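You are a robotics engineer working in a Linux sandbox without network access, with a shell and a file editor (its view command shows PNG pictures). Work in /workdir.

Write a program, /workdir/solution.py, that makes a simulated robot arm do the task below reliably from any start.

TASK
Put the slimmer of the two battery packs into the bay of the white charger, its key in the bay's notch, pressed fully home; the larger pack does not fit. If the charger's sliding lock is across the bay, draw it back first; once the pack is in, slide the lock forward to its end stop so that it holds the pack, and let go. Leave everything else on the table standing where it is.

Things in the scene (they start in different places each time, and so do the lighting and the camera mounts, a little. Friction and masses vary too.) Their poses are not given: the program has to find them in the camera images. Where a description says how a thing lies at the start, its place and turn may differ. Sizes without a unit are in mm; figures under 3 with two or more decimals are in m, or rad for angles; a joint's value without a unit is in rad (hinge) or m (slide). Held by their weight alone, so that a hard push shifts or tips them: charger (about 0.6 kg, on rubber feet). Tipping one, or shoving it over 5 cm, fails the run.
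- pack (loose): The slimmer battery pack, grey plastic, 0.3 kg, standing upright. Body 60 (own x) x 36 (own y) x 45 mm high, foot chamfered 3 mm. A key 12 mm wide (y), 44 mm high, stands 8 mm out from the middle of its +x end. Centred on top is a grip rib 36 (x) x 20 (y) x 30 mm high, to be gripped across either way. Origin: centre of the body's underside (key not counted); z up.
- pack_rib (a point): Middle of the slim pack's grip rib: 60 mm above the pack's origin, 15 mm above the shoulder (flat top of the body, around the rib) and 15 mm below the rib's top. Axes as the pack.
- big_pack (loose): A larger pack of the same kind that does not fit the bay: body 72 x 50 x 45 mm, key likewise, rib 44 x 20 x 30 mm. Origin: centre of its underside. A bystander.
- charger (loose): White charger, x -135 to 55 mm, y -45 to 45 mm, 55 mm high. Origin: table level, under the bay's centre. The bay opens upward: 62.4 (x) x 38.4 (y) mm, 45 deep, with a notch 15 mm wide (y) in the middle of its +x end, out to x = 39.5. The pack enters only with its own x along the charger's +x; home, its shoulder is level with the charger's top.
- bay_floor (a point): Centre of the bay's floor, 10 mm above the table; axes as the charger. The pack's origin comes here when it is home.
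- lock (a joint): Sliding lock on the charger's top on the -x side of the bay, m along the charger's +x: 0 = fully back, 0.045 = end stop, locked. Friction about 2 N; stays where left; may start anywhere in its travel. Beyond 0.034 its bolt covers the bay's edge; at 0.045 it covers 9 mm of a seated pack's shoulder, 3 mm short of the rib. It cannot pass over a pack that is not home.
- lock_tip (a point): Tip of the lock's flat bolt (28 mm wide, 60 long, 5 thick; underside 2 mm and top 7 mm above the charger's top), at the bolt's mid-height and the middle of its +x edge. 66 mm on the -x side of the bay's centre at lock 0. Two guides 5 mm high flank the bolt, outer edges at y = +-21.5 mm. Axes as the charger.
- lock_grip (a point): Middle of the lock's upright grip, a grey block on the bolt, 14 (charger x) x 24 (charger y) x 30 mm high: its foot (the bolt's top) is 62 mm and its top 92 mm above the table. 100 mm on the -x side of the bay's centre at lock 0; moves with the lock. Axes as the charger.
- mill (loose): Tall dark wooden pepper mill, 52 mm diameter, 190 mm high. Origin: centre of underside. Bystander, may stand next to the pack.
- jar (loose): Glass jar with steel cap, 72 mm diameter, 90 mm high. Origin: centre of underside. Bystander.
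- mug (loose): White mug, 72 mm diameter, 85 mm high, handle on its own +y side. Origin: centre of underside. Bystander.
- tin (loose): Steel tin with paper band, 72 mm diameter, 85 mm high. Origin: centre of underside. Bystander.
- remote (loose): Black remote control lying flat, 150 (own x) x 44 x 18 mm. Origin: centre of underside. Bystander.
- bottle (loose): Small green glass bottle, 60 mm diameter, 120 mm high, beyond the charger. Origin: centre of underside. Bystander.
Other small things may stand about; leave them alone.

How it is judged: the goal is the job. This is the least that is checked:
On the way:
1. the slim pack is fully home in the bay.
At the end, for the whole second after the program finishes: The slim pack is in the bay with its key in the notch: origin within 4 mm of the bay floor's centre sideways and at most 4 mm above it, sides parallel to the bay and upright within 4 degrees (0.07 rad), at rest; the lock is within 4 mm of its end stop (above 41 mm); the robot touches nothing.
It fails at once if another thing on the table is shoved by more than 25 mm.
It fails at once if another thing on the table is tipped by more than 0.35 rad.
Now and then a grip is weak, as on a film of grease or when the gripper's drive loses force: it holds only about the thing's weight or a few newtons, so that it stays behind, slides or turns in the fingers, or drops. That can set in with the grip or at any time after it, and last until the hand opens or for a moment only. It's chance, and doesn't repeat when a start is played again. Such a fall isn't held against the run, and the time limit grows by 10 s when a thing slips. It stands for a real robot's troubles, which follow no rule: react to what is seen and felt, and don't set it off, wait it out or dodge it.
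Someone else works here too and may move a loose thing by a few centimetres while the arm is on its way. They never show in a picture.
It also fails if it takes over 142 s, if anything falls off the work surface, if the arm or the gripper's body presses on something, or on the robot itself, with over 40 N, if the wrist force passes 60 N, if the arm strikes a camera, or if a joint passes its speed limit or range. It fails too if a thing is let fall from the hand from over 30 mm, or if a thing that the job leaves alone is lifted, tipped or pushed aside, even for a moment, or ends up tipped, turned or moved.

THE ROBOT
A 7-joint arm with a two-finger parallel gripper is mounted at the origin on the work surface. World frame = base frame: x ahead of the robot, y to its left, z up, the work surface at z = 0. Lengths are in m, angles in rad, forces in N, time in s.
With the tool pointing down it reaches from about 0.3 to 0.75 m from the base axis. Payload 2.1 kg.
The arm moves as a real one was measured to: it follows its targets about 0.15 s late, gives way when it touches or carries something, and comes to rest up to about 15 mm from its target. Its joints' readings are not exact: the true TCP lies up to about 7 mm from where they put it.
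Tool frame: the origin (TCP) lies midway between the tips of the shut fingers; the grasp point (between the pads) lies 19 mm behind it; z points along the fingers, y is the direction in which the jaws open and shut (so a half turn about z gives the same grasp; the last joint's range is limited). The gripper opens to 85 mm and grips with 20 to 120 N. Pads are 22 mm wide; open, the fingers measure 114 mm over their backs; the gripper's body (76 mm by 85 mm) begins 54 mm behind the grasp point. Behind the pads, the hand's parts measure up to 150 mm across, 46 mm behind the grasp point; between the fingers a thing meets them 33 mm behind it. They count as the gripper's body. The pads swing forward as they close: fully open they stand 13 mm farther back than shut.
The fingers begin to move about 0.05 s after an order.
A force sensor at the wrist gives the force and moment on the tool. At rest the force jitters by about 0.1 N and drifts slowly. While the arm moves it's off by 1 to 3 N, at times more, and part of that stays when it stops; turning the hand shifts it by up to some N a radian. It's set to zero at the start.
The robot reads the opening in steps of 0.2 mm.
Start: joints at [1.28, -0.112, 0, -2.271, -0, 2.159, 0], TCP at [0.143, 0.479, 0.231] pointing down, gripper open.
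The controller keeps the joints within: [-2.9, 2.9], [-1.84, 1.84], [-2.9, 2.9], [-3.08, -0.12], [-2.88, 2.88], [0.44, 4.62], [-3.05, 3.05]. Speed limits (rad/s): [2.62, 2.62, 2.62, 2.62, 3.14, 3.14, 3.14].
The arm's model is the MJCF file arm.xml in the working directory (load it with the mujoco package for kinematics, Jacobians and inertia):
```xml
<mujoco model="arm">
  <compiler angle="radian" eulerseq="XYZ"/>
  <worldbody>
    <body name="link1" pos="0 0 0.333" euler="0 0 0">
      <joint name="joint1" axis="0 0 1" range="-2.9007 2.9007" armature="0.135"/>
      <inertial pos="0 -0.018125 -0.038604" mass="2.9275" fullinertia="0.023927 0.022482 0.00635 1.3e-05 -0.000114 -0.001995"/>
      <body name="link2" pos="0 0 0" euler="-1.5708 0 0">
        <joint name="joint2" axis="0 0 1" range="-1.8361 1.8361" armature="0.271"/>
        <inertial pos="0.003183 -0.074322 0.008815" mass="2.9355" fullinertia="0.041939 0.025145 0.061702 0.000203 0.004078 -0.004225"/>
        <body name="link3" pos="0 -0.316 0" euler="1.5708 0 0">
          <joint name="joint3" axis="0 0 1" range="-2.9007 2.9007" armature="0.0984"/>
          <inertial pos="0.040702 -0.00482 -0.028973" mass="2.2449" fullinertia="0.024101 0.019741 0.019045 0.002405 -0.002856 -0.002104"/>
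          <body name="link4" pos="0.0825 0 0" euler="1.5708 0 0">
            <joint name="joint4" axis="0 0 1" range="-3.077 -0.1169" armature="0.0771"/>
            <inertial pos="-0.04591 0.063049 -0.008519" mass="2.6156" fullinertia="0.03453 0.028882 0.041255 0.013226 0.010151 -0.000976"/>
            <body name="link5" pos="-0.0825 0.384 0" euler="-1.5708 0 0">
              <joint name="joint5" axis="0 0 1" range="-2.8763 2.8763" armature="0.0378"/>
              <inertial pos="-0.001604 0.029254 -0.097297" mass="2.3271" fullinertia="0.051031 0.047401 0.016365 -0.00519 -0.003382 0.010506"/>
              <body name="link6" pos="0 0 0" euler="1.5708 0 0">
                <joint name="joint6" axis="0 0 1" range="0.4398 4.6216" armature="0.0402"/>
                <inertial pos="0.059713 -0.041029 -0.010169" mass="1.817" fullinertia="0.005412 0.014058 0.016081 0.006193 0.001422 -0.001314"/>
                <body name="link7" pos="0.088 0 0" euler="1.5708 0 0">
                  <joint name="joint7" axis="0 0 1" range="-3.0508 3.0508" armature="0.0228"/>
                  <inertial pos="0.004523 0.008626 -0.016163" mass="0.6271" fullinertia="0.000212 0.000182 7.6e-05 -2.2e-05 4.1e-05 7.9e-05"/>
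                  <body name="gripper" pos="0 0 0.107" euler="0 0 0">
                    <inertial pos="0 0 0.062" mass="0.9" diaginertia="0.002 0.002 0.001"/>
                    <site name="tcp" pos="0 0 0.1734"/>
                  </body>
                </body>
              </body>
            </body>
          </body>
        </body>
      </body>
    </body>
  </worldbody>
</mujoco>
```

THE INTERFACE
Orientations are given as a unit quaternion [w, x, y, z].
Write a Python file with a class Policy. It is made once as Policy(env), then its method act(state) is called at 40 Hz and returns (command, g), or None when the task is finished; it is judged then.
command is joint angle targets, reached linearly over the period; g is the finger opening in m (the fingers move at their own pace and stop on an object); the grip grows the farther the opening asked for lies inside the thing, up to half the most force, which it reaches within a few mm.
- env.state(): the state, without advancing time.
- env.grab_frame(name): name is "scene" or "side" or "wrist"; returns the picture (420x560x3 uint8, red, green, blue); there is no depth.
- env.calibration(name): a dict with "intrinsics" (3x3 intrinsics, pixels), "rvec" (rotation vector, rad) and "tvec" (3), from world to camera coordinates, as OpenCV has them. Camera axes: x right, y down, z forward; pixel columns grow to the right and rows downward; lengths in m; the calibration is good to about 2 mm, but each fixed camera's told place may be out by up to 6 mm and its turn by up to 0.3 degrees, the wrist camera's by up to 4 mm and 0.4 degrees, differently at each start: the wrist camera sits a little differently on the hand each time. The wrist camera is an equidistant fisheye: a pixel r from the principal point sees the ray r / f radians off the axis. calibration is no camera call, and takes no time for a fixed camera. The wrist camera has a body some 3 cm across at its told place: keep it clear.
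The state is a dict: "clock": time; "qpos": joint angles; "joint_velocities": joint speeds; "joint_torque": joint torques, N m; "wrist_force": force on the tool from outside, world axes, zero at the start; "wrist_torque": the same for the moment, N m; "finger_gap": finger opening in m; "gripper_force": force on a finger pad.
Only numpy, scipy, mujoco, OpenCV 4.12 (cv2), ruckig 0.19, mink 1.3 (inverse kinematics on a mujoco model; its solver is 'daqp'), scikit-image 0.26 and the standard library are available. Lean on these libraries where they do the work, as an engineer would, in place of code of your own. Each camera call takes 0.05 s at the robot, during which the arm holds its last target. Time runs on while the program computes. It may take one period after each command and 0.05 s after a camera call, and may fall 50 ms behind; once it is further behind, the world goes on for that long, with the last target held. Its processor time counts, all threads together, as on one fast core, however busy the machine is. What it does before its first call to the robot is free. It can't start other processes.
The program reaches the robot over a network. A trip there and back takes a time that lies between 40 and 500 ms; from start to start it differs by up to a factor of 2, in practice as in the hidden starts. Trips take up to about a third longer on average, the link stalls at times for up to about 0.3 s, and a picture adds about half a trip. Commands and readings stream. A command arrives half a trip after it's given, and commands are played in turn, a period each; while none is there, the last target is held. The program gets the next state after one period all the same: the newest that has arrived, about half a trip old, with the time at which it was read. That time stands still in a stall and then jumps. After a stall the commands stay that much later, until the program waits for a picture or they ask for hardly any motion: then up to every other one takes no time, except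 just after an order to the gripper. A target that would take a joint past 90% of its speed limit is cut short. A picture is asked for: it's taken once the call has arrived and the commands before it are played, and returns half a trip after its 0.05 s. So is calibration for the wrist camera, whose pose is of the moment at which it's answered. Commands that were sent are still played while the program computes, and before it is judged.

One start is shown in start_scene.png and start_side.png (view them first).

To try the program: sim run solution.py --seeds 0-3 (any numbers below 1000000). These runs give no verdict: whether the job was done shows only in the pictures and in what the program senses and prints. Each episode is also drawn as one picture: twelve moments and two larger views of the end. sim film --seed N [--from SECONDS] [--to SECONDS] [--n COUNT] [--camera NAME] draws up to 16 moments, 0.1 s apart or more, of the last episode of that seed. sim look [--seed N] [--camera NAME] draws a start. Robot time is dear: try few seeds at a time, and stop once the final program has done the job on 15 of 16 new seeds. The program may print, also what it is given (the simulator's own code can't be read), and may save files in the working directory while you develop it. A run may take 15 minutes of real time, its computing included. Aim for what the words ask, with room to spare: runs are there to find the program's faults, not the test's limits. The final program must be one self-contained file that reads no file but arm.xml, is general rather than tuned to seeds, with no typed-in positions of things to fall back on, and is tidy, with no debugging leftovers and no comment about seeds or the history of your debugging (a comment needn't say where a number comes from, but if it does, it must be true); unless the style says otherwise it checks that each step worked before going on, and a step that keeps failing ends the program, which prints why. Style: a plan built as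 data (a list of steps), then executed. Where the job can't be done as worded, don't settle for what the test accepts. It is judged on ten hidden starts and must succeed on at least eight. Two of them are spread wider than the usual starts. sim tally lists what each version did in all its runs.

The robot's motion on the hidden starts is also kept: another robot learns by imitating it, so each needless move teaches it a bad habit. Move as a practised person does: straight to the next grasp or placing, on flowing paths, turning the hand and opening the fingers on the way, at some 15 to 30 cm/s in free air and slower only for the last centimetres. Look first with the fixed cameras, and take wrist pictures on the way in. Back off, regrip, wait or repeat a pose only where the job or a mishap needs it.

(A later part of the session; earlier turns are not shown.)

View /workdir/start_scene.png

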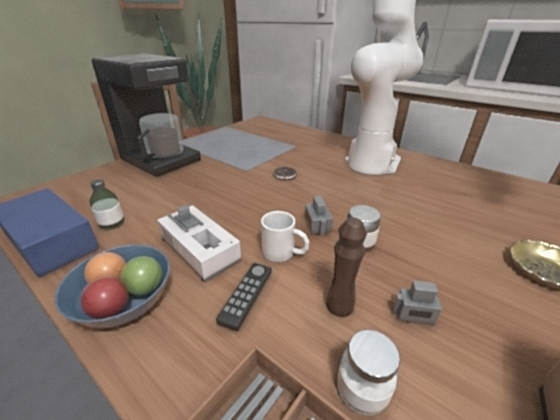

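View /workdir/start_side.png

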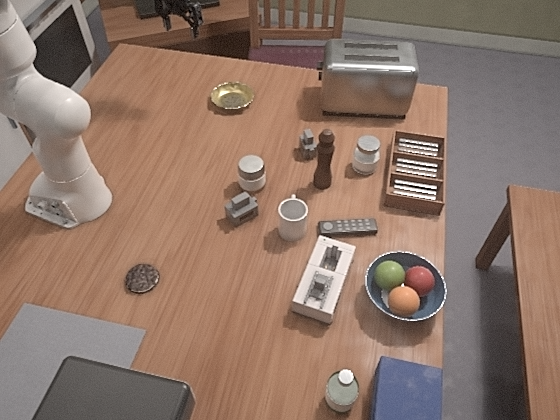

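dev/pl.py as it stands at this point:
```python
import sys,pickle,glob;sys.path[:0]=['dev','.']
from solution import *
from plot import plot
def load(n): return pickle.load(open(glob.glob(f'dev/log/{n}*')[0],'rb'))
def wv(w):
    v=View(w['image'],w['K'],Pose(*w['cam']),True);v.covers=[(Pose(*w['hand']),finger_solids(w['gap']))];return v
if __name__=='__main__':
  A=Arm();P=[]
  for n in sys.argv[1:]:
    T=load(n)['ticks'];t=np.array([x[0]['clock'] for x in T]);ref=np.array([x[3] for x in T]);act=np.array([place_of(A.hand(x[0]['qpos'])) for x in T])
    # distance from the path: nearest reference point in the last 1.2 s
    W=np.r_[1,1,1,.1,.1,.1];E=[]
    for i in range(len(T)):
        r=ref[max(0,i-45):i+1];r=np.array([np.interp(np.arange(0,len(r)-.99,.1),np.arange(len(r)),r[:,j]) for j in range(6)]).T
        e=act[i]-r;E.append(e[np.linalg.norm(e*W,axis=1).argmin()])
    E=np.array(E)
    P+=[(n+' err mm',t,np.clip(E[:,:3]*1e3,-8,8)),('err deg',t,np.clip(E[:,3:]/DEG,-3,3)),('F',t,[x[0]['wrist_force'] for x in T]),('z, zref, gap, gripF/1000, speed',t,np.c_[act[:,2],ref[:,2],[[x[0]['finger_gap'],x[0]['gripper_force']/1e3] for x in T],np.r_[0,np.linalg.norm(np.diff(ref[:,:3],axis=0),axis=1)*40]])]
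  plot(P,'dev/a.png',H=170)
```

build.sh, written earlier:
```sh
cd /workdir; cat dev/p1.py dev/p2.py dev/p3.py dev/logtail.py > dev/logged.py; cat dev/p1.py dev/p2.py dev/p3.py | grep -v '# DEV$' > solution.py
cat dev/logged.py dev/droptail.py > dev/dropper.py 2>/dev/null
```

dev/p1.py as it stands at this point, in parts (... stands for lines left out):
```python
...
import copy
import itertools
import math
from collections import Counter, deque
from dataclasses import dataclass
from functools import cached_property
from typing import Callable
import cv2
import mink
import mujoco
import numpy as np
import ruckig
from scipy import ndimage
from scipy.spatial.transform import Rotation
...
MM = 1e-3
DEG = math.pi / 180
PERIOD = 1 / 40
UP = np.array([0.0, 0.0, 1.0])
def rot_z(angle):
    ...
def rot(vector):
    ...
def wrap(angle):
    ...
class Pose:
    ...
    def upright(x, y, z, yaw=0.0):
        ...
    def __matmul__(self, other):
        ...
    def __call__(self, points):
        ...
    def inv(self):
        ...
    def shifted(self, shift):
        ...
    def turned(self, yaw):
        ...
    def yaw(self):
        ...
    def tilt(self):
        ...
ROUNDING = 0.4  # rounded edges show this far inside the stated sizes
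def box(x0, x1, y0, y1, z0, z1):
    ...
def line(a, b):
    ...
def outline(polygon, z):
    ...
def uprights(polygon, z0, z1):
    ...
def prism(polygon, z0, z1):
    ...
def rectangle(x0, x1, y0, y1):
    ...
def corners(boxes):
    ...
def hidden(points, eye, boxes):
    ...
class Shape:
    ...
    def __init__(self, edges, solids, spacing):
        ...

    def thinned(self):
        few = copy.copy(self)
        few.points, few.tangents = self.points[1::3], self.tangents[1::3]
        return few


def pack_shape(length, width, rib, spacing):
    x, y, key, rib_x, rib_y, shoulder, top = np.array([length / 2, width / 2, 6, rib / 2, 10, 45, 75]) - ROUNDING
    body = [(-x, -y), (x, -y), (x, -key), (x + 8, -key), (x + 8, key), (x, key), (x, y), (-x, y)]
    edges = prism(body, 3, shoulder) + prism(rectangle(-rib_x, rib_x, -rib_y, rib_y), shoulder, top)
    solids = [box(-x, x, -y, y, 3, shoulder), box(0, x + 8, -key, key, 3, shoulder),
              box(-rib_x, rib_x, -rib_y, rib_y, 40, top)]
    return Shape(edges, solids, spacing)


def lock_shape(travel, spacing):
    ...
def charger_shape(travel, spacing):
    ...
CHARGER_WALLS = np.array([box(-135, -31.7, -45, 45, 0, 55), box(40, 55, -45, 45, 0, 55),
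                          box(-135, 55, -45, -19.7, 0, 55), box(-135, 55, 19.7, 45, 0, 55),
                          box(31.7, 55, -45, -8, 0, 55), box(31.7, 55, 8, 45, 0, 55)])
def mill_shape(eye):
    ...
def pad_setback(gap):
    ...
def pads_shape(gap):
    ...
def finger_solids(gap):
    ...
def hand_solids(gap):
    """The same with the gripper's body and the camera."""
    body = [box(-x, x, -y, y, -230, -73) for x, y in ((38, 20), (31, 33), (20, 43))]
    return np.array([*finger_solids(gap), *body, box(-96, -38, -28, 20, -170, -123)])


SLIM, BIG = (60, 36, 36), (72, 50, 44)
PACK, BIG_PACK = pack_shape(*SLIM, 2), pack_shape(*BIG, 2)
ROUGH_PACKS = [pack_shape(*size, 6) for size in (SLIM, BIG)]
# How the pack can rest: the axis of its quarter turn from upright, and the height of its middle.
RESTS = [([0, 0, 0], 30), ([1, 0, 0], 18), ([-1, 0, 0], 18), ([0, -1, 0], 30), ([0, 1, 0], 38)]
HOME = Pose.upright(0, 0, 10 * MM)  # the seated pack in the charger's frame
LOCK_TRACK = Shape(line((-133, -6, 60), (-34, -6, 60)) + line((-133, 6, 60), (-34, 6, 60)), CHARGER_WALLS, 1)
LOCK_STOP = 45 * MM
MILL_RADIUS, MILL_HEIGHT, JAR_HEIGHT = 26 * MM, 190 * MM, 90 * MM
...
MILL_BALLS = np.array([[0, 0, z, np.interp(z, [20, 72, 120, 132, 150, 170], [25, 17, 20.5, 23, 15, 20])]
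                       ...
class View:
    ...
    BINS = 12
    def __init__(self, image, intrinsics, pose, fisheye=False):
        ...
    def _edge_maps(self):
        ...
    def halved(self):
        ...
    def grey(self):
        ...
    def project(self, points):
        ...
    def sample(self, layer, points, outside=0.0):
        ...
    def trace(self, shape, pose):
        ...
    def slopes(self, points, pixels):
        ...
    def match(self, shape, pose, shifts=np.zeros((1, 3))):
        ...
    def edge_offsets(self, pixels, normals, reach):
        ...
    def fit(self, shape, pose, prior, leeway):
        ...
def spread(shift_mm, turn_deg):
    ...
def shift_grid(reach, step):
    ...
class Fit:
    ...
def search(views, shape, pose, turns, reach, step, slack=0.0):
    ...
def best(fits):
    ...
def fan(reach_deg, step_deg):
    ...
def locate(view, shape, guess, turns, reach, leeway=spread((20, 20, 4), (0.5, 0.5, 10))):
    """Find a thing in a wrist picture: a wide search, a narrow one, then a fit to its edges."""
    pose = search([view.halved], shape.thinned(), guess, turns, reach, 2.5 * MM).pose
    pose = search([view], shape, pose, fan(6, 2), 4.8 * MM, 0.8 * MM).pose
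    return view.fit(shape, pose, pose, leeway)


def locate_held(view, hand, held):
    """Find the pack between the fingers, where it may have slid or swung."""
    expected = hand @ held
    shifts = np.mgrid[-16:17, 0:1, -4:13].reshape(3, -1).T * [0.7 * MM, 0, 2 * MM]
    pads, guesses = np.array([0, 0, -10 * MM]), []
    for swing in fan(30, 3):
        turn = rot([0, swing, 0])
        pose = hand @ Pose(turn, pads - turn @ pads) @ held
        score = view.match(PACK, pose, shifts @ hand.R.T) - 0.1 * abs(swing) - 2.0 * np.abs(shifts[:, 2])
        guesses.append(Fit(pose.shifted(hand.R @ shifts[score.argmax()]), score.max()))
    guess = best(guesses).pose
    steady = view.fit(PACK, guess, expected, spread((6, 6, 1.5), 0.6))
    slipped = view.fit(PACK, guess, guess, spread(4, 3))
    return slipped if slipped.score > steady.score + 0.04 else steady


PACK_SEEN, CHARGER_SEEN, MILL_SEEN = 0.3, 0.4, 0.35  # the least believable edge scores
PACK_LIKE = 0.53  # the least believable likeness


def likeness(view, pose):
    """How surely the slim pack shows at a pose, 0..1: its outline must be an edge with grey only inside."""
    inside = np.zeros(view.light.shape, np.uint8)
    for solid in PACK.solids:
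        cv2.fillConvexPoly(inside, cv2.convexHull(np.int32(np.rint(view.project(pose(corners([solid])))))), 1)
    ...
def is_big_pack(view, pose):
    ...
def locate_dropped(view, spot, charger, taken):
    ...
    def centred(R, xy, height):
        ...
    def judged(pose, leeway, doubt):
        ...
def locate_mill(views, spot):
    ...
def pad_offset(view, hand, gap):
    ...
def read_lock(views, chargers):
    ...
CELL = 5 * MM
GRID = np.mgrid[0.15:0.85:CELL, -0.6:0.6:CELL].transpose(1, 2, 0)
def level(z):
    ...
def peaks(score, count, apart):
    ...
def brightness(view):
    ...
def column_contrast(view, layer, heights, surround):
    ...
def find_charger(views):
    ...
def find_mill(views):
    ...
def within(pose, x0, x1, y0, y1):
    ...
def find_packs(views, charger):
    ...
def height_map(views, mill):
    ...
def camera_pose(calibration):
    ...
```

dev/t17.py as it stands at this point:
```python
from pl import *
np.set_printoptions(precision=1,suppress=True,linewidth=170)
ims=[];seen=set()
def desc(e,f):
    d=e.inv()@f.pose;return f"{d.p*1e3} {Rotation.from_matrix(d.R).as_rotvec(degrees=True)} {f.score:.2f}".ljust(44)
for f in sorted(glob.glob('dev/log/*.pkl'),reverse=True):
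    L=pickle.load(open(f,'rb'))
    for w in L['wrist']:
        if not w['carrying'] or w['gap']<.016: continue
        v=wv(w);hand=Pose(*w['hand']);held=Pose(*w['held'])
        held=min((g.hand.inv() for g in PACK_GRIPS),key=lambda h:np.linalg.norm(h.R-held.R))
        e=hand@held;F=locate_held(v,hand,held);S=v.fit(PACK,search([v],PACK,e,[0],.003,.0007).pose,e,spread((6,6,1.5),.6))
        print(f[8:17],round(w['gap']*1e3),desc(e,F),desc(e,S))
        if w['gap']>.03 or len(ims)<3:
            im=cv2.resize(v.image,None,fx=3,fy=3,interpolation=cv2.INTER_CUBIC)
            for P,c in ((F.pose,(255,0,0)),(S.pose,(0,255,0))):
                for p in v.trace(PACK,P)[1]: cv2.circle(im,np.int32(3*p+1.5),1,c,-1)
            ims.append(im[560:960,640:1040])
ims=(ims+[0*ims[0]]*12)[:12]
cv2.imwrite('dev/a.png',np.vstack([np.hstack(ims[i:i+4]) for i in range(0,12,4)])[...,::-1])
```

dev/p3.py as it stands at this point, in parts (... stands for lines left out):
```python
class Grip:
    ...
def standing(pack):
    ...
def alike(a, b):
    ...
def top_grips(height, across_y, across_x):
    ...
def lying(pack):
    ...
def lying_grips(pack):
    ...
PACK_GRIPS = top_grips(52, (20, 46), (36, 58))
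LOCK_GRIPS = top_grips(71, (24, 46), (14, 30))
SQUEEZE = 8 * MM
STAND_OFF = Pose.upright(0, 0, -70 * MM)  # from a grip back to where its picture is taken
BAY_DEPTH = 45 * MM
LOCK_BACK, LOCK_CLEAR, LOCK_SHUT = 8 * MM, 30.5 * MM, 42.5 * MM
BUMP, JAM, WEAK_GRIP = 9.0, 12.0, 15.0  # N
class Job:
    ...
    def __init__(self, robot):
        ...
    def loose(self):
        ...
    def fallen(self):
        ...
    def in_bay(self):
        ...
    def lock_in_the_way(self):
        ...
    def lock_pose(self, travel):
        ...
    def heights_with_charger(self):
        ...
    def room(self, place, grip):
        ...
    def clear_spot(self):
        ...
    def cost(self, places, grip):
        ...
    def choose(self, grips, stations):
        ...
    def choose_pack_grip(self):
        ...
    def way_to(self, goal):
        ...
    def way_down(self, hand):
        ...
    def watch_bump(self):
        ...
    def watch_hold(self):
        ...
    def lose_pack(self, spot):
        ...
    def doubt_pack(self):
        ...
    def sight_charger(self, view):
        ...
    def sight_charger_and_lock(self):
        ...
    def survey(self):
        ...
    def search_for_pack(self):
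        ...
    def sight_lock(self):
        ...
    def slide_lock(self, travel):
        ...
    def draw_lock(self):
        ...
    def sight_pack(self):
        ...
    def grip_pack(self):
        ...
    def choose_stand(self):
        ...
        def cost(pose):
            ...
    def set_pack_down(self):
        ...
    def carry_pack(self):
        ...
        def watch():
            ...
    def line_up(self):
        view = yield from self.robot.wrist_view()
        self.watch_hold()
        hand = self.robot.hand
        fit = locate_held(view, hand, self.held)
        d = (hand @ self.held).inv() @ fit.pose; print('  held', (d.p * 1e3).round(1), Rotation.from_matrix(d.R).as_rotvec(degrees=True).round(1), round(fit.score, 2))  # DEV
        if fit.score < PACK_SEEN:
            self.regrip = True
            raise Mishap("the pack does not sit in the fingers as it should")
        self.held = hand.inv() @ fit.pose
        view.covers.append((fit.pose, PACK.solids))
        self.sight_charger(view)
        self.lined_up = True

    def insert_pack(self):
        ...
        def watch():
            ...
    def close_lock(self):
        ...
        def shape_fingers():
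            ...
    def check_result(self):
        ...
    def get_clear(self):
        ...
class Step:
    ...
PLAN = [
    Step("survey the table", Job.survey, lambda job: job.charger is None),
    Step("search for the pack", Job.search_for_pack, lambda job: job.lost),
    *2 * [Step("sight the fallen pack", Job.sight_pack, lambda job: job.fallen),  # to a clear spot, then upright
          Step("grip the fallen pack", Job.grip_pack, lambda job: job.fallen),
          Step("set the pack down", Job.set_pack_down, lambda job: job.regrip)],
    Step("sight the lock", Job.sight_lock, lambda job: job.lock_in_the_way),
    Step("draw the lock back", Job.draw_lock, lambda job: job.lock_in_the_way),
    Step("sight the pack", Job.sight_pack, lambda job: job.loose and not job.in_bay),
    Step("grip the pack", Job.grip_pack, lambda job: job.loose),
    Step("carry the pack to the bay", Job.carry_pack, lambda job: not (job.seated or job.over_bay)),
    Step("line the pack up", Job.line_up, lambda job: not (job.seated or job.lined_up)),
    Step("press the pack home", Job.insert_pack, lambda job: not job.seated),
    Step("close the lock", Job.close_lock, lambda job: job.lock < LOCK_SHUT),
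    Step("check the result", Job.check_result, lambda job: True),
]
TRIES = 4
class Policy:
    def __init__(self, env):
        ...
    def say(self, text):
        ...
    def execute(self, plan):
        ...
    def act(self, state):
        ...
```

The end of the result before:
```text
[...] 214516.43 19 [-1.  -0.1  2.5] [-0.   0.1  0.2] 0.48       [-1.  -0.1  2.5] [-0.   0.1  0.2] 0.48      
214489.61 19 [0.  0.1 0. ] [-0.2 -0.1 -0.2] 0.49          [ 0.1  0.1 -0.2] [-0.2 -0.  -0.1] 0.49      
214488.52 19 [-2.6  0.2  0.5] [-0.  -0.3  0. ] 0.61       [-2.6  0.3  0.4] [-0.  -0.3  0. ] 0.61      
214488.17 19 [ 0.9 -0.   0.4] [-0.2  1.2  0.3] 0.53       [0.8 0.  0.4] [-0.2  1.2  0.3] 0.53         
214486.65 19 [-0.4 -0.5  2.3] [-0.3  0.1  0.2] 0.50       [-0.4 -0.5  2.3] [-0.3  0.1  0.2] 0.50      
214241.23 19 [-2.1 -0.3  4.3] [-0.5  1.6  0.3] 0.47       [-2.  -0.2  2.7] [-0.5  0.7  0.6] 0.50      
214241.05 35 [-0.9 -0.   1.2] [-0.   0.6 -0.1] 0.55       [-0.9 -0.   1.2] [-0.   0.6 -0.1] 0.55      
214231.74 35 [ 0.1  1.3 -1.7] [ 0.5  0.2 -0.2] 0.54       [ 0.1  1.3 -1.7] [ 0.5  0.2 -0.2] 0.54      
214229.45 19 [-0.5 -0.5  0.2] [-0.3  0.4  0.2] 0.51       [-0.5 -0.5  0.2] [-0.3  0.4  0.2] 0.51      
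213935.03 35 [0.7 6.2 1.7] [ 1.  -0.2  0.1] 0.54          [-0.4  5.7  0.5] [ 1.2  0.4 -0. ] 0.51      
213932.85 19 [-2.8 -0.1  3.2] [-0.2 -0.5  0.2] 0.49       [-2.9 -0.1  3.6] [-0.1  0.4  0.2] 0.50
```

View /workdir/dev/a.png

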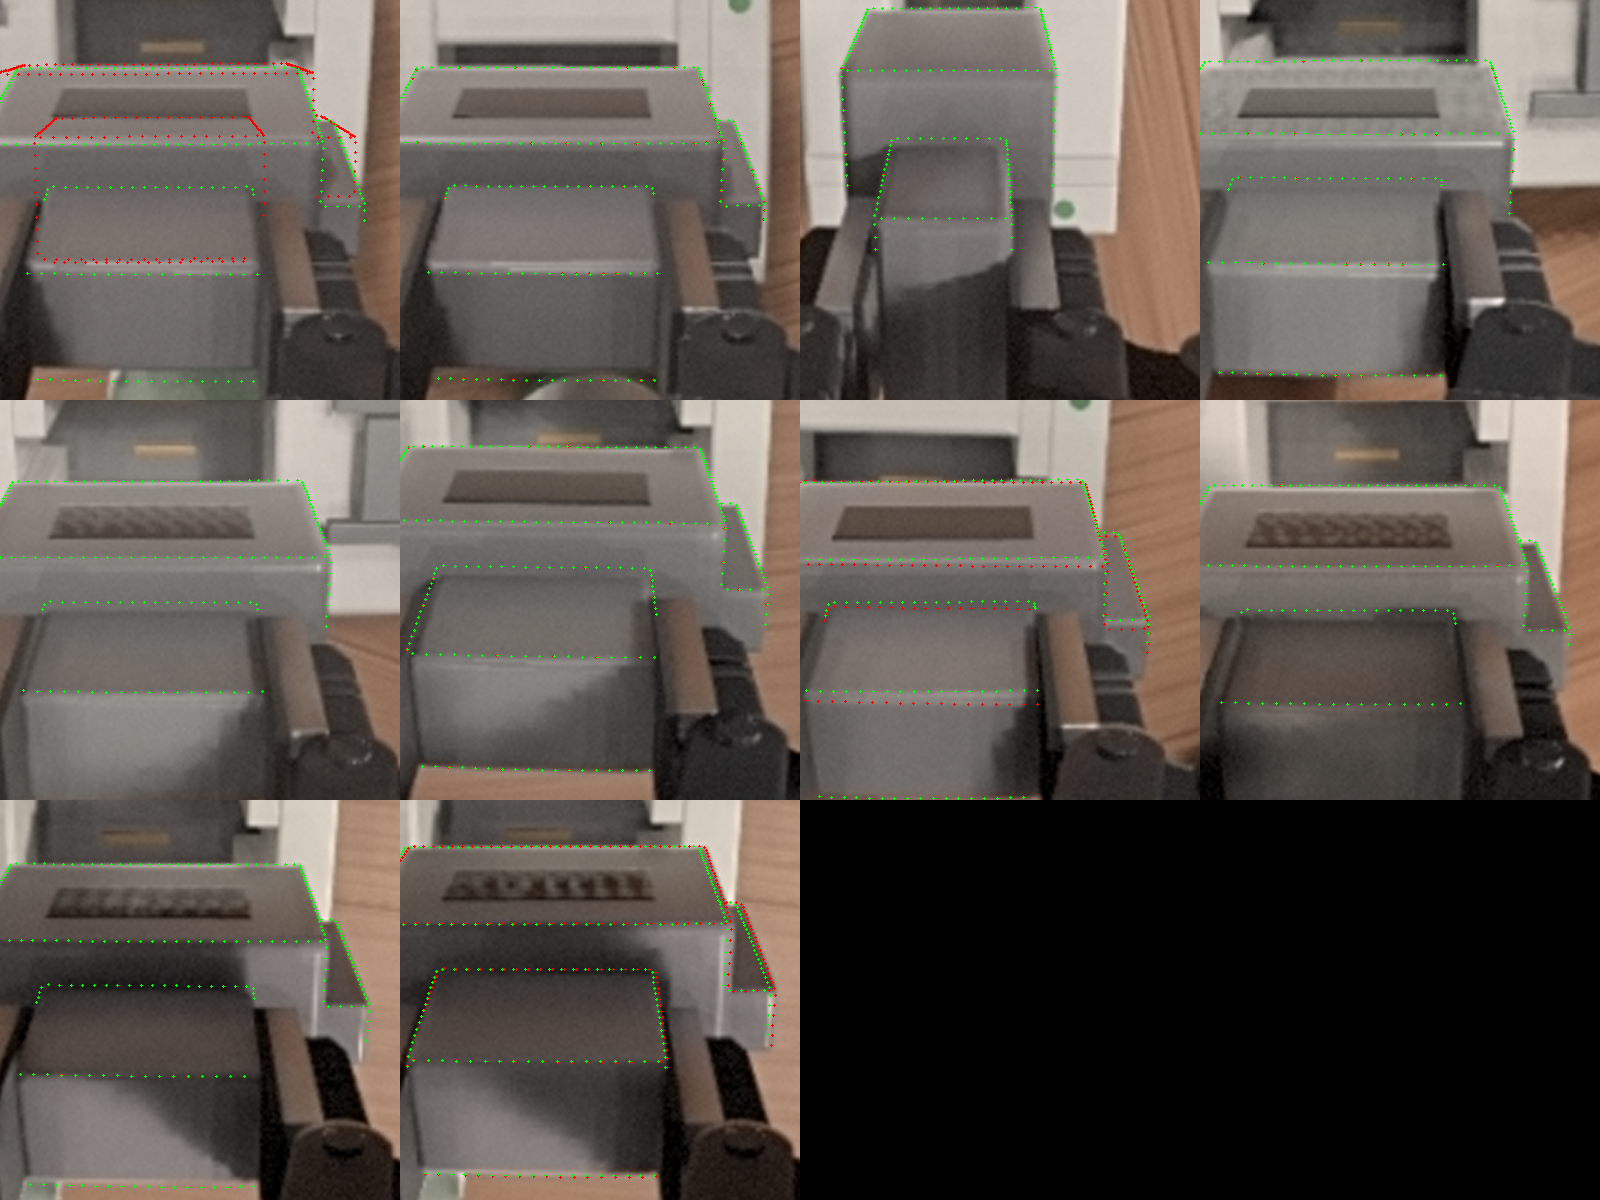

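```bash
cd /workdir && python - <<'E'
s=open('dev/p1.py').read()
a=s.index('def locate_held(');b=s.index('PACK_SEEN, CHARGER_SEEN')
s=s[:a]+'''def locate_held(view, hand, held):
    """Find the pack between the fingers: as it was gripped, unless it has clearly slid or swung."""
    shifts = np.mgrid[-16:17, 0:1, -4:13].reshape(3, -1).T * [0.7 * MM, 0, 2 * MM]
    pads = np.array([0, 0, -10 * MM])

    def guess(swing, shifts):
        turn = rot([0, swing, 0])
        pose = hand @ Pose(turn, pads - turn @ pads) @ held
        score = view.match(HELD_PACK, pose, shifts @ hand.R.T) - 0.1 * abs(swing) - 2.0 * np.abs(shifts[:, 2])
        return Fit(pose.shifted(hand.R @ shifts[score.argmax()]), score.max())

    near = guess(0.0, shifts[np.abs(shifts[:, 2]) < 3 * MM]).pose
    far = best(guess(swing, shifts) for swing in fan(30, 3)).pose
    steady = view.fit(HELD_PACK, near, hand @ held, spread((6, 6, 1.5), 0.6))
    slipped = view.fit(HELD_PACK, far, far, spread(4, 3))
    locate_held.last = steady, slipped  # DEV
    return slipped if slipped.score > steady.score + 0.06 else steady


'''+s[b:]
s=s.replace('ROUGH_PACKS = [','HELD_PACK = PACK\nROUGH_PACKS = [',1)
open('dev/p1.py','w').write(s)
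E
sh dev/build.sh; cat > dev/t18.py <<'E'
from pl import *
import logged as G
np.set_printoptions(precision=1,suppress=True,linewidth=190)
if len(sys.argv)>1:
    x,z0,z1=map(float,sys.argv[1:]);H=copy.copy(PACK)
    lab=Shape([e for y in (-17.7,17.7) for a,b in (((-x,z0),(x,z0)),((-x,z1),(x,z1)),((x,z0),(x,z1)),((-x,z0),(-x,z1))) for e in line((a[0],y,a[1]),(b[0],y,b[1]))],PACK.solids,2)
    H.points=np.vstack([PACK.points,lab.points]);H.tangents=np.vstack([PACK.tangents,lab.tangents]);G.HELD_PACK=H
ims=[];rng=np.random.default_rng(0);tot=[]
for f in sorted(glob.glob('dev/log/*.pkl'),reverse=True):
    L=pickle.load(open(f,'rb'))
    for w in L['wrist']:
        if not w['carrying'] or w['gap']<.016: continue
        v=wv(w);hand=Pose(*w['hand']);held=Pose(*w['held'])
        held=min((g.hand.inv() for g in PACK_GRIPS),key=lambda h:np.linalg.norm(h.R-held.R))
        F=G.locate_held(v,hand,held);st,sl=G.locate_held.last;d=st.pose.inv()@sl.pose;n=(hand@held).inv()@F.pose
        errs=[]
        for sw,dz in ((5,0),(-5,0),(12,4),(-12,4),(0,8),(0,14)):
            T=rot([0,sw*DEG,0]);pads=np.array([0,0,-.01]);S=Pose(T,pads-T@pads+[0,0,dz*MM])
            e=F.pose.inv()@G.locate_held(v,hand,S.inv()@held).pose;errs.append(np.linalg.norm(e.p[:2])*1e3)
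        tot.append(errs)
        print(f[8:17],round(w['gap']*1e3),n.p*1e3,f'{st.score:.2f} {sl.score-st.score:+.2f}',d.p*1e3,round(d.tilt/DEG,1),np.array(errs))
        if w['gap']>.03 and len(ims)<8:
            zz,xx=np.mgrid[50:-2:-.125,-35:35:.125]*MM;y=np.sign(F.pose.inv()(v.pose.p)[1])*.018
            im=v.sample(v.image,F.pose(np.dstack([xx,0*xx+y,zz]))).copy();im[::40,::6]=255;im[::6,::40]=255;ims.append(im)
print((np.array(tot)<1.2).mean(0))
cv2.imwrite('dev/a.png',np.vstack([np.hstack(ims[i:i+2]) for i in range(0,6,2)])[...,::-1])
E
python dev/t18.py
```

View /workdir/dev/a.png

```text
215999.15 35 [-0.2 -0.2 -2. ] 0.42 +0.01 [ -1.   -4.2 -10.5] 15.4 [1.9 5.3 2.1 2.2 0.1 6.4]
215999.15 35 [-0.1 -0.1 -2.4] 0.57 +0.01 [ 0.2 -0.2 -1.3] 0.5 [0.4 0.3 0.5 0.2 0.5 0.3]
215999.15 19 [-1.  -0.7 -1. ] 0.54 +0.00 [ 0.  -0.3 -0.2] 0.3 [0.4 0.4 0.3 0.3 0.3 0.3]
215880.11 19 [-0.1  0.2  1.6] 0.53 -0.01 [ 0.  -0.3  0.2] 0.3 [0.4 4.7 0.3 0.3 0.7 0.4]
215880.06 35 [-0.2  0.  -0.4] 0.43 +0.00 [ 0.   0.  -0.3] 0.1 [7.7 7.3 0.1 7.6 0.1 6.7]
215880.02 19 [-1.3  0.3  1.6] 0.55 +0.00 [0.1 0.1 0.2] 0.1 [0.1 0.1 0.1 0.1 0.3 0.1]
215879.81 19 [ 1.3 -0.4 -2.5] 0.53 -0.00 [-0.  -0.1 -0.4] 0.1 [0.1 0.1 0.1 0.1 0.1 0.1]
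215624.16 19 [ 0.6 -0.5 -1.6] 0.51 -0.00 [ 0.  -0.3 -0.6] 0.3 [0.3 0.3 0.3 0.3 0.3 0.3]
215624.14 19 [ 0.1 -0.4 -0.1] 0.54 -0.00 [-0.2 -0.4  0. ] 0.3 [0.4 0.4 0.4 0.4 0.5 0.3]
215623.97 19 [-1.4  0.1  0.5] 0.46 +0.01 [-0.5  0.4 -4.4] 0.2 [0.7 4.6 0.8 0.3 1.  0.2]
215514.48 19 [0.6 0.  1.7] 0.48 -0.00 [ 0.2 -0.5  0.3] 0.2 [0.8 6.2 0.5 0.5 0.4 0.5]
215269.89 19 [-0.1  0.  -2.3] 0.52 +0.00 [ 0.1 -0.1 -0.3] 0.1 [0.1 0.1 0.1 0.1 0.1 0.1]
215240.41 19 [ 1.  -0.5  2.9] 0.55 +0.00 [ 0.3 -0.3  0.3] 0.4 [0.4 1.  0.4 0.4 0.3 0. ]
215221.02 19 [-0.3  0.1 -2. ] 0.51 +0.00 [-0.  -0.1 -0.2] 0.1 [1.6 5.2 0.1 0.1 1.2 1.1]
215220.64 35 [0.1 0.1 0.8] 0.47 -0.00 [0.1 0.  0.2] 0.2 [0.1 7.2 0.1 0.1 0.1 0.1]
215220.59 21 [-0.6  0.6 -9.8] 0.36 +0.16 [ 2.3  0.3 -9.5] 0.6 [0.  0.  0.6 0.  0.5 1. ]
214704.60 35 [ 0.4  3.3 -1.3] 0.46 +0.00 [-0.   0.  -0.3] 0.2 [0.1 0.  0.  0.  0.  0. ]
214685.15 19 [ 0.3 -0.3  0.5] 0.48 -0.00 [-0.  -0.   0.1] 0.1 [0.  0.1 0.  0.  0.9 0.1]
214655.48 19 [ 0.3 -0.2  0.7] 0.45 -0.01 [-0.1  0.1 -1. ] 0.3 [4.1 0.1 0.2 0.2 0.9 0.3]
214520.09 19 [ 1.7 -0.   0.6] 0.55 +0.00 [ 0.  -0.3  0. ] 0.2 [0.7 0.7 0.2 0.2 1.2 0.2]
214520.07 35 [-0.3 -1.  -1.4] 0.44 +0.03 [-0.1  0.7  0.5] 1.7 [0.7 0.8 0.9 0.9 0.7 0.7]
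214518.82 19 [-0.9  0.1  0.7] 0.50 -0.00 [ 0.1 -0.   0.1] 0.0 [0.6 3.5 0.1 0.1 2.1 2.4]
214516.43 19 [-1.  -0.1  2.5] 0.48 +0.00 [ 0.  -0.1  0.3] 0.1 [0.1 0.4 0.1 0.1 0.7 0.1]
214489.61 19 [0.  0.1 0. ] 0.49 +0.01 [ 0.  -0.3  0.2] 0.2 [0.7 2.3 0.3 0.3 0.1 0.1]
214488.52 19 [-2.6  0.2  0.5] 0.61 +0.00 [ 0.  -0.   0.2] 0.1 [0.  0.  0.1 0.1 0.7 0.1]
214488.17 19 [ 0.9 -0.   0.4] 0.53 -0.01 [-0.2 -0.1 -0.6] 0.5 [0.5 0.2 0.5 0.2 1.  0.7]
214486.65 19 [-0.4 -0.5  2.3] 0.50 -0.00 [ 0.  -0.2  0.3] 0.2 [0.2 0.2 0.2 0.2 0.2 0.2]
214241.23 19 [-2.  -0.2  2.7] 0.50 -0.02 [-0.6  0.4  1.7] 1.5 [0.4 0.2 0.8 0.2 0.6 0.3]
214241.05 35 [-0.9 -0.   1.2] 0.55 -0.00 [-0.4  0.1  0.2] 0.7 [0.4 0.4 0.4 0.4 0.2 0.4]
214231.74 35 [ 0.1  1.3 -1.7] 0.54 +0.01 [-0.1 -0.  -0.4] 0.2 [0.1 0.1 0.1 0.1 0.1 0.1]
214229.45 19 [-0.5 -0.5  0.2] 0.51 +0.00 [-0.  -0.2  0.1] 0.2 [0.2 0.5 0.2 0.2 0.2 0.2]
213935.03 35 [0.7 6.2 1.7] 0.54 +0.00 [0.  0.1 0. ] 0.1 [0.1 0.1 0.1 0.1 0.3 0.1]
213932.85 19 [-2.9 -0.1  3.7] 0.51 -0.02 [ 0.3 -0.3  0. ] 0.9 [0.2 0.4 0.4 0.4 0.5 0.6]
[0.9 0.7 1.  0.9 0.9 0.9]
```

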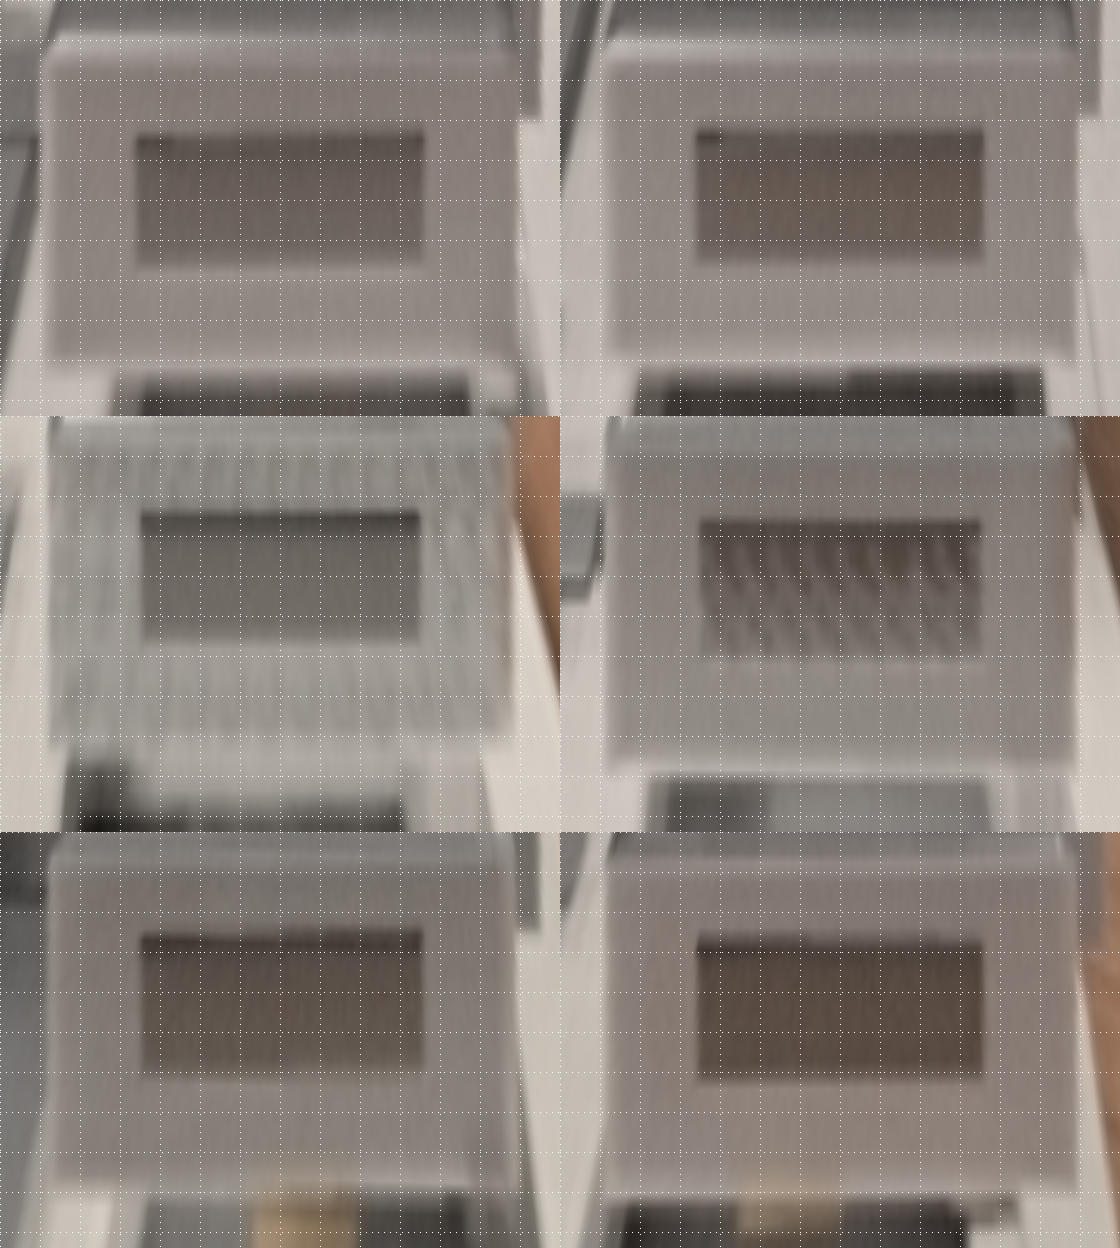

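```bash
cd /workdir && python dev/t18.py 17.8 19.3 35.5 | grep -E ' 35 |^\['
```

```text
215999.15 35 [-0.4 -0.  -3.1] 0.49 +0.00 [ 0.  -0.1 -0.5] 0.1 [0.1 5.5 0.1 1.5 0.2 0.6]
215999.15 35 [-0.3  0.5 -1.9] 0.56 +0.01 [ 0.  -0.2 -1.1] 0.3 [0.4 0.4 0.5 0.2 0.5 0.4]
215880.06 35 [ 0.1  1.1 -0.3] 0.46 +0.01 [0.1 0.1 0.2] 0.3 [0.1 6.5 0.1 0.1 0.1 0.1]
215220.64 35 [0.1 0.2 0.5] 0.50 -0.00 [0.1 0.  0.2] 0.3 [0.1 0.1 0.1 0.1 0.1 0.1]
214704.60 35 [ 0.4  3.2 -1.5] 0.51 +0.00 [ 0.  -0.  -0.4] 0.2 [0. 0. 0. 0. 0. 0.]
214520.07 35 [-0.3 -0.7 -1.2] 0.51 +0.01 [-0.4 -0.1 -0.5] 0.9 [1.4 0.9 1.4 1.4 0.4 0.4]
214241.05 35 [-0.8 -0.4  1. ] 0.56 -0.01 [-0.4  0.1  0.3] 0.7 [0.4 1.2 0.4 0.4 0.2 0.4]
214231.74 35 [ 0.1  1.5 -1.7] 0.57 +0.00 [-0.1 -0.  -0.3] 0.2 [0.1 0.1 0.1 0.1 0.1 0.1]
213935.03 35 [0.6 6.3 1.7] 0.57 +0.00 [-0.   0.1  0. ] 0.1 [0.3 0.1 0.1 0.1 0.3 0.1]
[0.9 0.8 1.  0.9 0.9 1. ]
```

```bash
cd /workdir && python - <<'E'
def sub(f,a,b):
    s=open(f).read(); assert s.count(a)==1,(f,a,s.count(a)); open(f,'w').write(s.replace(a,b))
p1,p3='dev/p1.py','dev/p3.py'
sub(p1,'def pack_shape(length, width, rib, spacing):','def pack_shape(length, width, rib, spacing, marks=()):')
sub(p1,'''             box(-rib_x, rib_x, -rib_y, rib_y, 40, top)]
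    return Shape(edges, solids, spacing)''','''             box(-rib_x, rib_x, -rib_y, rib_y, 40, top)]
    return Shape([*edges, *marks], solids, spacing)''')
sub(p1,'HELD_PACK = PACK\n','''LABELS = [edge for y in (-18.1, 18.1) for edge in prism([(-18, y), (18, y)], 19.5, 35.5)[1::]]
HELD_PACK = pack_shape(*SLIM, 2, LABELS)  # from close by, the dark label on each side shows too
''')
sub(p1,"LABELS = [edge for y in (-18.1, 18.1) for edge in prism([(-18, y), (18, y)], 19.5, 35.5)[1::]]","LABELS = [(a[[0, 2, 1]], b[[0, 2, 1]]) for y in (-18.1, 18.1) for a, b in outline(rectangle(-18, 18, 19.5, 35.5), y)]")
sub(p1,'steady.score + 0.06','steady.score + 0.045')
sub(p3,'locate_held(view, hand, self.held)','locate_held(view, hand, self.grip.hand.inv())')
E
sh dev/build.sh;  python dev/t18.py | cut -c1-120
```

```text
215999.15 35 [-0.4  0.7 -1.5] 0.45 +0.02 [ -0.8  -4.8 -10.4] 15.6 [1.3 5.5 2.4 2.4 2.4 1.8]
215999.15 35 [-0.2  0.4 -2.2] 0.59 +0.01 [ 0.  -0.2 -1. ] 0.3 [0.5 0.3 0.4 0.4 0.4 0.3]
215999.15 19 [-1.  -0.7 -1. ] 0.54 +0.00 [ 0.  -0.3 -0.2] 0.3 [0.4 0.4 0.3 0.3 0.3 0.3]
215880.11 19 [-0.1  0.2  1.7] 0.55 -0.01 [ 0.  -0.2  0.2] 0.2 [0.2 4.8 0.2 0.2 0.6 0.2]
215880.06 35 [ 0.2  1.6 -0.2] 0.47 -0.01 [ 0.1 -1.1 -4.6] 4.2 [0.7 0.6 1.  8.4 1.  0.6]
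215880.02 19 [-1.3  0.3  1.6] 0.55 +0.00 [0.1 0.1 0.2] 0.1 [0.1 0.1 0.1 0.1 0.3 0.1]
215879.81 19 [ 1.3 -0.4 -2.5] 0.55 -0.00 [-0.  -0.1 -0.4] 0.1 [0.1 0.1 0.1 0.1 0.1 0.1]
215624.16 19 [ 0.6 -0.5 -1.6] 0.51 -0.00 [ 0.  -0.3 -0.6] 0.3 [0.3 0.3 0.3 0.3 0.3 0.3]
215624.14 19 [ 0.1 -0.4 -0.1] 0.54 -0.00 [-0.2 -0.4  0. ] 0.3 [0.4 0.4 0.4 0.4 0.4 0.3]
215623.97 19 [-1.5  0.3  0.1] 0.48 +0.01 [-0.4 -0.  -3.9] 0.2 [0.4 0.1 0.6 0.6 1.1 0.1]
215514.48 19 [0.6 0.  1.7] 0.48 -0.00 [ 0.2 -0.5  0.3] 0.2 [0.8 0.5 0.5 0.5 0.4 0.5]
215269.89 19 [-0.1  0.  -2.3] 0.52 +0.00 [ 0.1 -0.1 -0.3] 0.1 [0.1 0.1 0.1 0.1 0.1 0. ]
215240.41 19 [ 1.  -0.5  2.9] 0.55 +0.00 [ 0.3 -0.3  0.3] 0.4 [0.5 0.9 0.4 0.4 0.4 0. ]
215221.02 19 [-0.3  0.1 -2. ] 0.51 +0.00 [-0.  -0.1 -0.2] 0.1 [1.6 5.2 0.1 0.1 1.2 1.1]
215220.64 35 [0.2 0.4 0.4] 0.48 -0.00 [ 0.1 -0.   0.2] 0.3 [0.1 0.1 0.1 0.1 0.1 0.1]
215220.59 21 [-0.7  0.7 -9.7] 0.38 +0.17 [ 2.3  0.5 -9.4] 0.7 [0.4 0.  0.6 0.  0.  1. ]
214704.60 35 [ 0.3  3.  -1.6] 0.49 -0.00 [ 0.1 -0.  -0.4] 0.3 [0.1 0.1 0.1 0.1 0.1 0.1]
214685.15 19 [ 0.3 -0.3  0.5] 0.48 -0.00 [-0.  -0.   0.1] 0.1 [0.  0.1 0.  0.  0.9 0.1]
214655.48 19 [ 0.5 -0.3  1.3] 0.46 +0.00 [0.1 0.  0.2] 0.0 [4.  0.1 0.1 0.1 0.5 0.1]
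214520.09 19 [1.7 0.2 0.7] 0.56 +0.00 [0. 0. 0.] 0.0 [0.8 0.8 0.  0.  1.2 0. ]
214520.07 35 [-0.2 -1.2 -1.8] 0.50 -0.00 [-0.2 -0.  -0.5] 0.5 [1.3 1.  1.2 1.2 1.2 1.2]
214518.82 19 [-0.9  0.1  0.7] 0.50 -0.00 [ 0.1 -0.   0.1] 0.0 [0.6 3.5 0.1 0.1 2.1 2.4]
214516.43 19 [-1.  -0.1  2.5] 0.48 +0.00 [ 0.  -0.1  0.3] 0.1 [0.1 0.4 0.1 0.1 0.1 0.1]
214489.61 19 [0.  0.2 0. ] 0.51 -0.01 [ 0.  -0.3  0.2] 0.2 [0.7 2.3 0.3 0.3 0.8 0.1]
214488.52 19 [-2.6  0.5  0.6] 0.61 -0.01 [0.  0.1 0.2] 0.1 [0.1 0.1 0.1 0.1 0.6 0.1]
214488.17 19 [ 0.9 -0.   0.4] 0.53 -0.01 [-0.2 -0.1 -0.6] 0.5 [0.5 0.2 0.5 0.2 1.  0.7]
214486.65 19 [-0.4 -0.5  2.3] 0.50 +0.01 [ 0.  -0.3  0.4] 0.3 [0.3 0.3 0.3 0.3 0.3 0.3]
214241.23 19 [-2.  -0.2  2.7] 0.50 +0.01 [-0.1  0.1  0.3] 0.0 [0.4 0.2 0.8 0.2 0.2 0.3]
214241.05 35 [-0.7 -0.7  0.8] 0.53 -0.00 [-0.2  0.   0.3] 0.5 [0.3 1.  0.2 0.2 0.2 0.2]
214231.74 35 [ 0.1  1.2 -1.7] 0.56 +0.00 [-0.1 -0.  -0.4] 0.2 [0.7 0.1 0.1 0.1 0.1 0.1]
214229.45 19 [-0.5 -0.6  0.3] 0.53 +0.00 [-0.  -0.2  0.1] 0.2 [0.2 0.4 0.2 0.2 0.2 0.2]
213935.03 35 [0.7 6.1 1.7] 0.56 +0.00 [ 0.   0.1 -0. ] 0.1 [0.2 0.1 0.1 0.1 0.2 0.1]
213932.85 19 [-2.9 -0.3  3.7] 0.52 -0.01 [ 0.3 -0.3  0.2] 0.9 [0.2 0.5 0.5 0.5 0.5 0.6]
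[0.9 0.8 1.  0.9 0.9 0.9]
```

```bash
cd /workdir && for z in "19.5, 35.5" "19, 35" "20, 36" "18.5, 35.5"; do sed -i -E "s/for y in \(-1[78]\.[0-9], 1[78]\.[0-9]\) for a, b in outline\(rectangle\(-18, 18, [0-9., ]+\), y\)/for y in (-17.6, 17.6) for a, b in outline(rectangle(-18, 18, $z), y)/" dev/p1.py; sh dev/build.sh; echo $z; python dev/t18.py | grep -E ' 35 |^\['; done
```

```text
19.5, 35.5
215999.15 35 [-0.4  0.1 -3.1] 0.49 +0.01 [ 0.  -0.1 -0.4] 0.1 [0.1 5.6 0.1 1.7 0.2 0.6]
215999.15 35 [-0.3  0.4 -2.1] 0.56 +0.01 [ 0.  -0.2 -1. ] 0.3 [0.3 0.4 0.5 0.2 0.4 0.3]
215880.06 35 [ 0.1  1.  -0.4] 0.46 -0.00 [0.1 0.1 0.2] 0.3 [1.2 6.6 0.1 0.1 0.1 0.1]
215220.64 35 [0.1 0.1 0.6] 0.50 -0.00 [ 0.1 -0.   0.2] 0.2 [0.1 0.1 0.1 0.1 0.3 0.1]
214704.60 35 [ 0.3  3.3 -1.5] 0.51 +0.00 [-0.  -0.  -0.4] 0.2 [0. 0. 0. 0. 0. 0.]
214520.07 35 [-0.3 -0.6 -1.1] 0.51 +0.01 [-0.5 -0.1 -0.7] 1.0 [1.4 0.9 1.3 0.5 0.4 0.4]
214241.05 35 [-0.9 -0.3  0.9] 0.57 -0.01 [-0.4  0.1  0.2] 0.7 [0.4 1.3 0.4 0.4 0.2 0.4]
214231.74 35 [ 0.1  1.5 -1.8] 0.56 +0.00 [-0.1 -0.  -0.4] 0.2 [0.1 0.1 0.1 0.1 0.1 0.1]
213935.03 35 [0.6 6.3 1.7] 0.56 +0.00 [ 0.   0.1 -0. ] 0.1 [0.1 0.1 0.1 0.1 0.2 0.1]
[0.9 0.8 1.  1.  0.9 1. ]
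19, 35
215999.15 35 [-0.4 -0.  -3.2] 0.49 +0.00 [ 0.1 -0.2 -0.6] 0.2 [0.2 5.5 0.2 1.5 0.2 0.6]
215999.15 35 [-0.3  0.4 -2.1] 0.57 +0.01 [ 0.  -0.2 -1. ] 0.3 [0.3 0.3 0.5 0.5 0.4 0.3]
215880.06 35 [ 0.1  1.2 -0.3] 0.46 +0.01 [0.1 0.1 0.3] 0.3 [0.2 6.5 0.2 0.2 0.2 0.2]
215220.64 35 [0.1 0.2 0.5] 0.50 -0.00 [0.1 0.  0.2] 0.2 [0.1 0.1 0.1 0.1 0.1 0.1]
214704.60 35 [ 0.3  3.2 -1.6] 0.50 +0.00 [ 0.  -0.  -0.4] 0.2 [0. 0. 0. 0. 0. 0.]
214520.07 35 [-0.3 -0.9 -1.5] 0.51 +0.01 [-0.4  1.2  0.2] 2.3 [1.4 1.  1.3 1.3 0.5 1.2]
214241.05 35 [-0.8 -0.4  0.9] 0.55 -0.01 [-0.4  0.1  0.3] 0.7 [0.4 1.2 0.4 0.4 0.2 0.4]
214231.74 35 [ 0.1  1.5 -1.8] 0.57 +0.00 [-0.1 -0.  -0.4] 0.2 [0.1 0.1 0.1 0.1 0.1 0.1]
213935.03 35 [0.6 6.2 1.7] 0.57 +0.00 [0.  0.1 0. ] 0.1 [0.2 0.1 0.1 0.1 0.3 0.1]
[0.9 0.8 1.  0.9 0.9 1. ]
20, 36
215999.15 35 [-0.5  0.2 -3.1] 0.49 +0.00 [-0.1 -0.1 -0.4] 0.2 [0.1 5.7 0.1 1.6 0.1 0.6]
215999.15 35 [-0.3  0.4 -2. ] 0.53 +0.01 [ 0.  -0.2 -1.1] 0.3 [0.4 0.4 0.6 0.6 2.2 0.3]
215880.06 35 [ 0.   0.7 -0.5] 0.48 -0.00 [0.1 0.  0.1] 0.1 [0.2 6.8 0.1 0.1 0.1 0.1]
215220.64 35 [0.1 0.  0.7] 0.50 -0.00 [ 0.1 -0.   0.2] 0.2 [0.2 0.1 0.1 0.1 0.3 0.1]
214704.60 35 [ 0.3  3.4 -1.4] 0.50 +0.00 [-0.   0.  -0.4] 0.2 [0.1 0.1 0.  0.  0.  0.1]
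214520.07 35 [-0.3 -0.5 -1. ] 0.51 +0.01 [-0.5 -0.1 -0.5] 1.1 [0.6 0.6 0.5 0.5 0.6 0.6]
214241.05 35 [-0.9 -0.2  1. ] 0.57 -0.00 [-0.4  0.1  0.2] 0.7 [0.4 1.4 0.4 0.4 0.2 0.4]
214231.74 35 [ 0.1  1.5 -1.8] 0.55 +0.00 [-0.1 -0.1 -0.4] 0.2 [0.1 0.1 0.1 0.1 0.1 0.1]
213935.03 35 [0.6 6.4 1.7] 0.56 +0.00 [ 0.   0.1 -0. ] 0.1 [0.1 0.1 0.1 0.1 0.2 0.1]
[0.9 0.8 1.  1.  0.9 1. ]
18.5, 35.5
215999.15 35 [-0.4 -0.  -3.1] 0.49 +0.01 [ 0.  -0.2 -0.5] 0.1 [0.2 5.5 0.2 1.5 0.2 0.6]
215999.15 35 [-0.3  0.4 -2.1] 0.57 +0.00 [ 0.  -0.2 -1. ] 0.3 [0.3 0.3 0.5 0.2 0.4 0.2]
215880.06 35 [ 0.1  1.2 -0.1] 0.46 +0.01 [0.1 0.1 0.3] 0.3 [0.1 6.4 0.1 0.1 0.1 0.1]
215220.64 35 [0.1 0.2 0.6] 0.50 -0.00 [0.1 0.  0.3] 0.3 [0.1 0.1 0.1 0.1 0.1 0.1]
214704.60 35 [ 0.4  3.2 -1.5] 0.51 +0.00 [ 0.  -0.  -0.4] 0.2 [0. 0. 0. 0. 0. 0.]
214520.07 35 [-0.3 -0.9 -1.3] 0.51 +0.01 [-0.5 -0.  -0.4] 0.9 [1.3 0.6 1.1 0.5 0.4 0.4]
214241.05 35 [-0.8 -0.5  0.9] 0.57 -0.01 [-0.4  0.1  0.3] 0.7 [0.4 1.  0.4 0.4 0.2 0.3]
214231.74 35 [ 0.1  1.4 -1.7] 0.56 +0.00 [-0.1 -0.  -0.4] 0.2 [0.1 0.1 0.1 0.1 0.1 0.1]
213935.03 35 [0.6 6.2 1.7] 0.56 +0.00 [0.  0.1 0.1] 0.1 [0.1 0.1 0.1 0.1 0.3 0.1]
[0.9 0.8 1.  1.  0.9 1. ]
```

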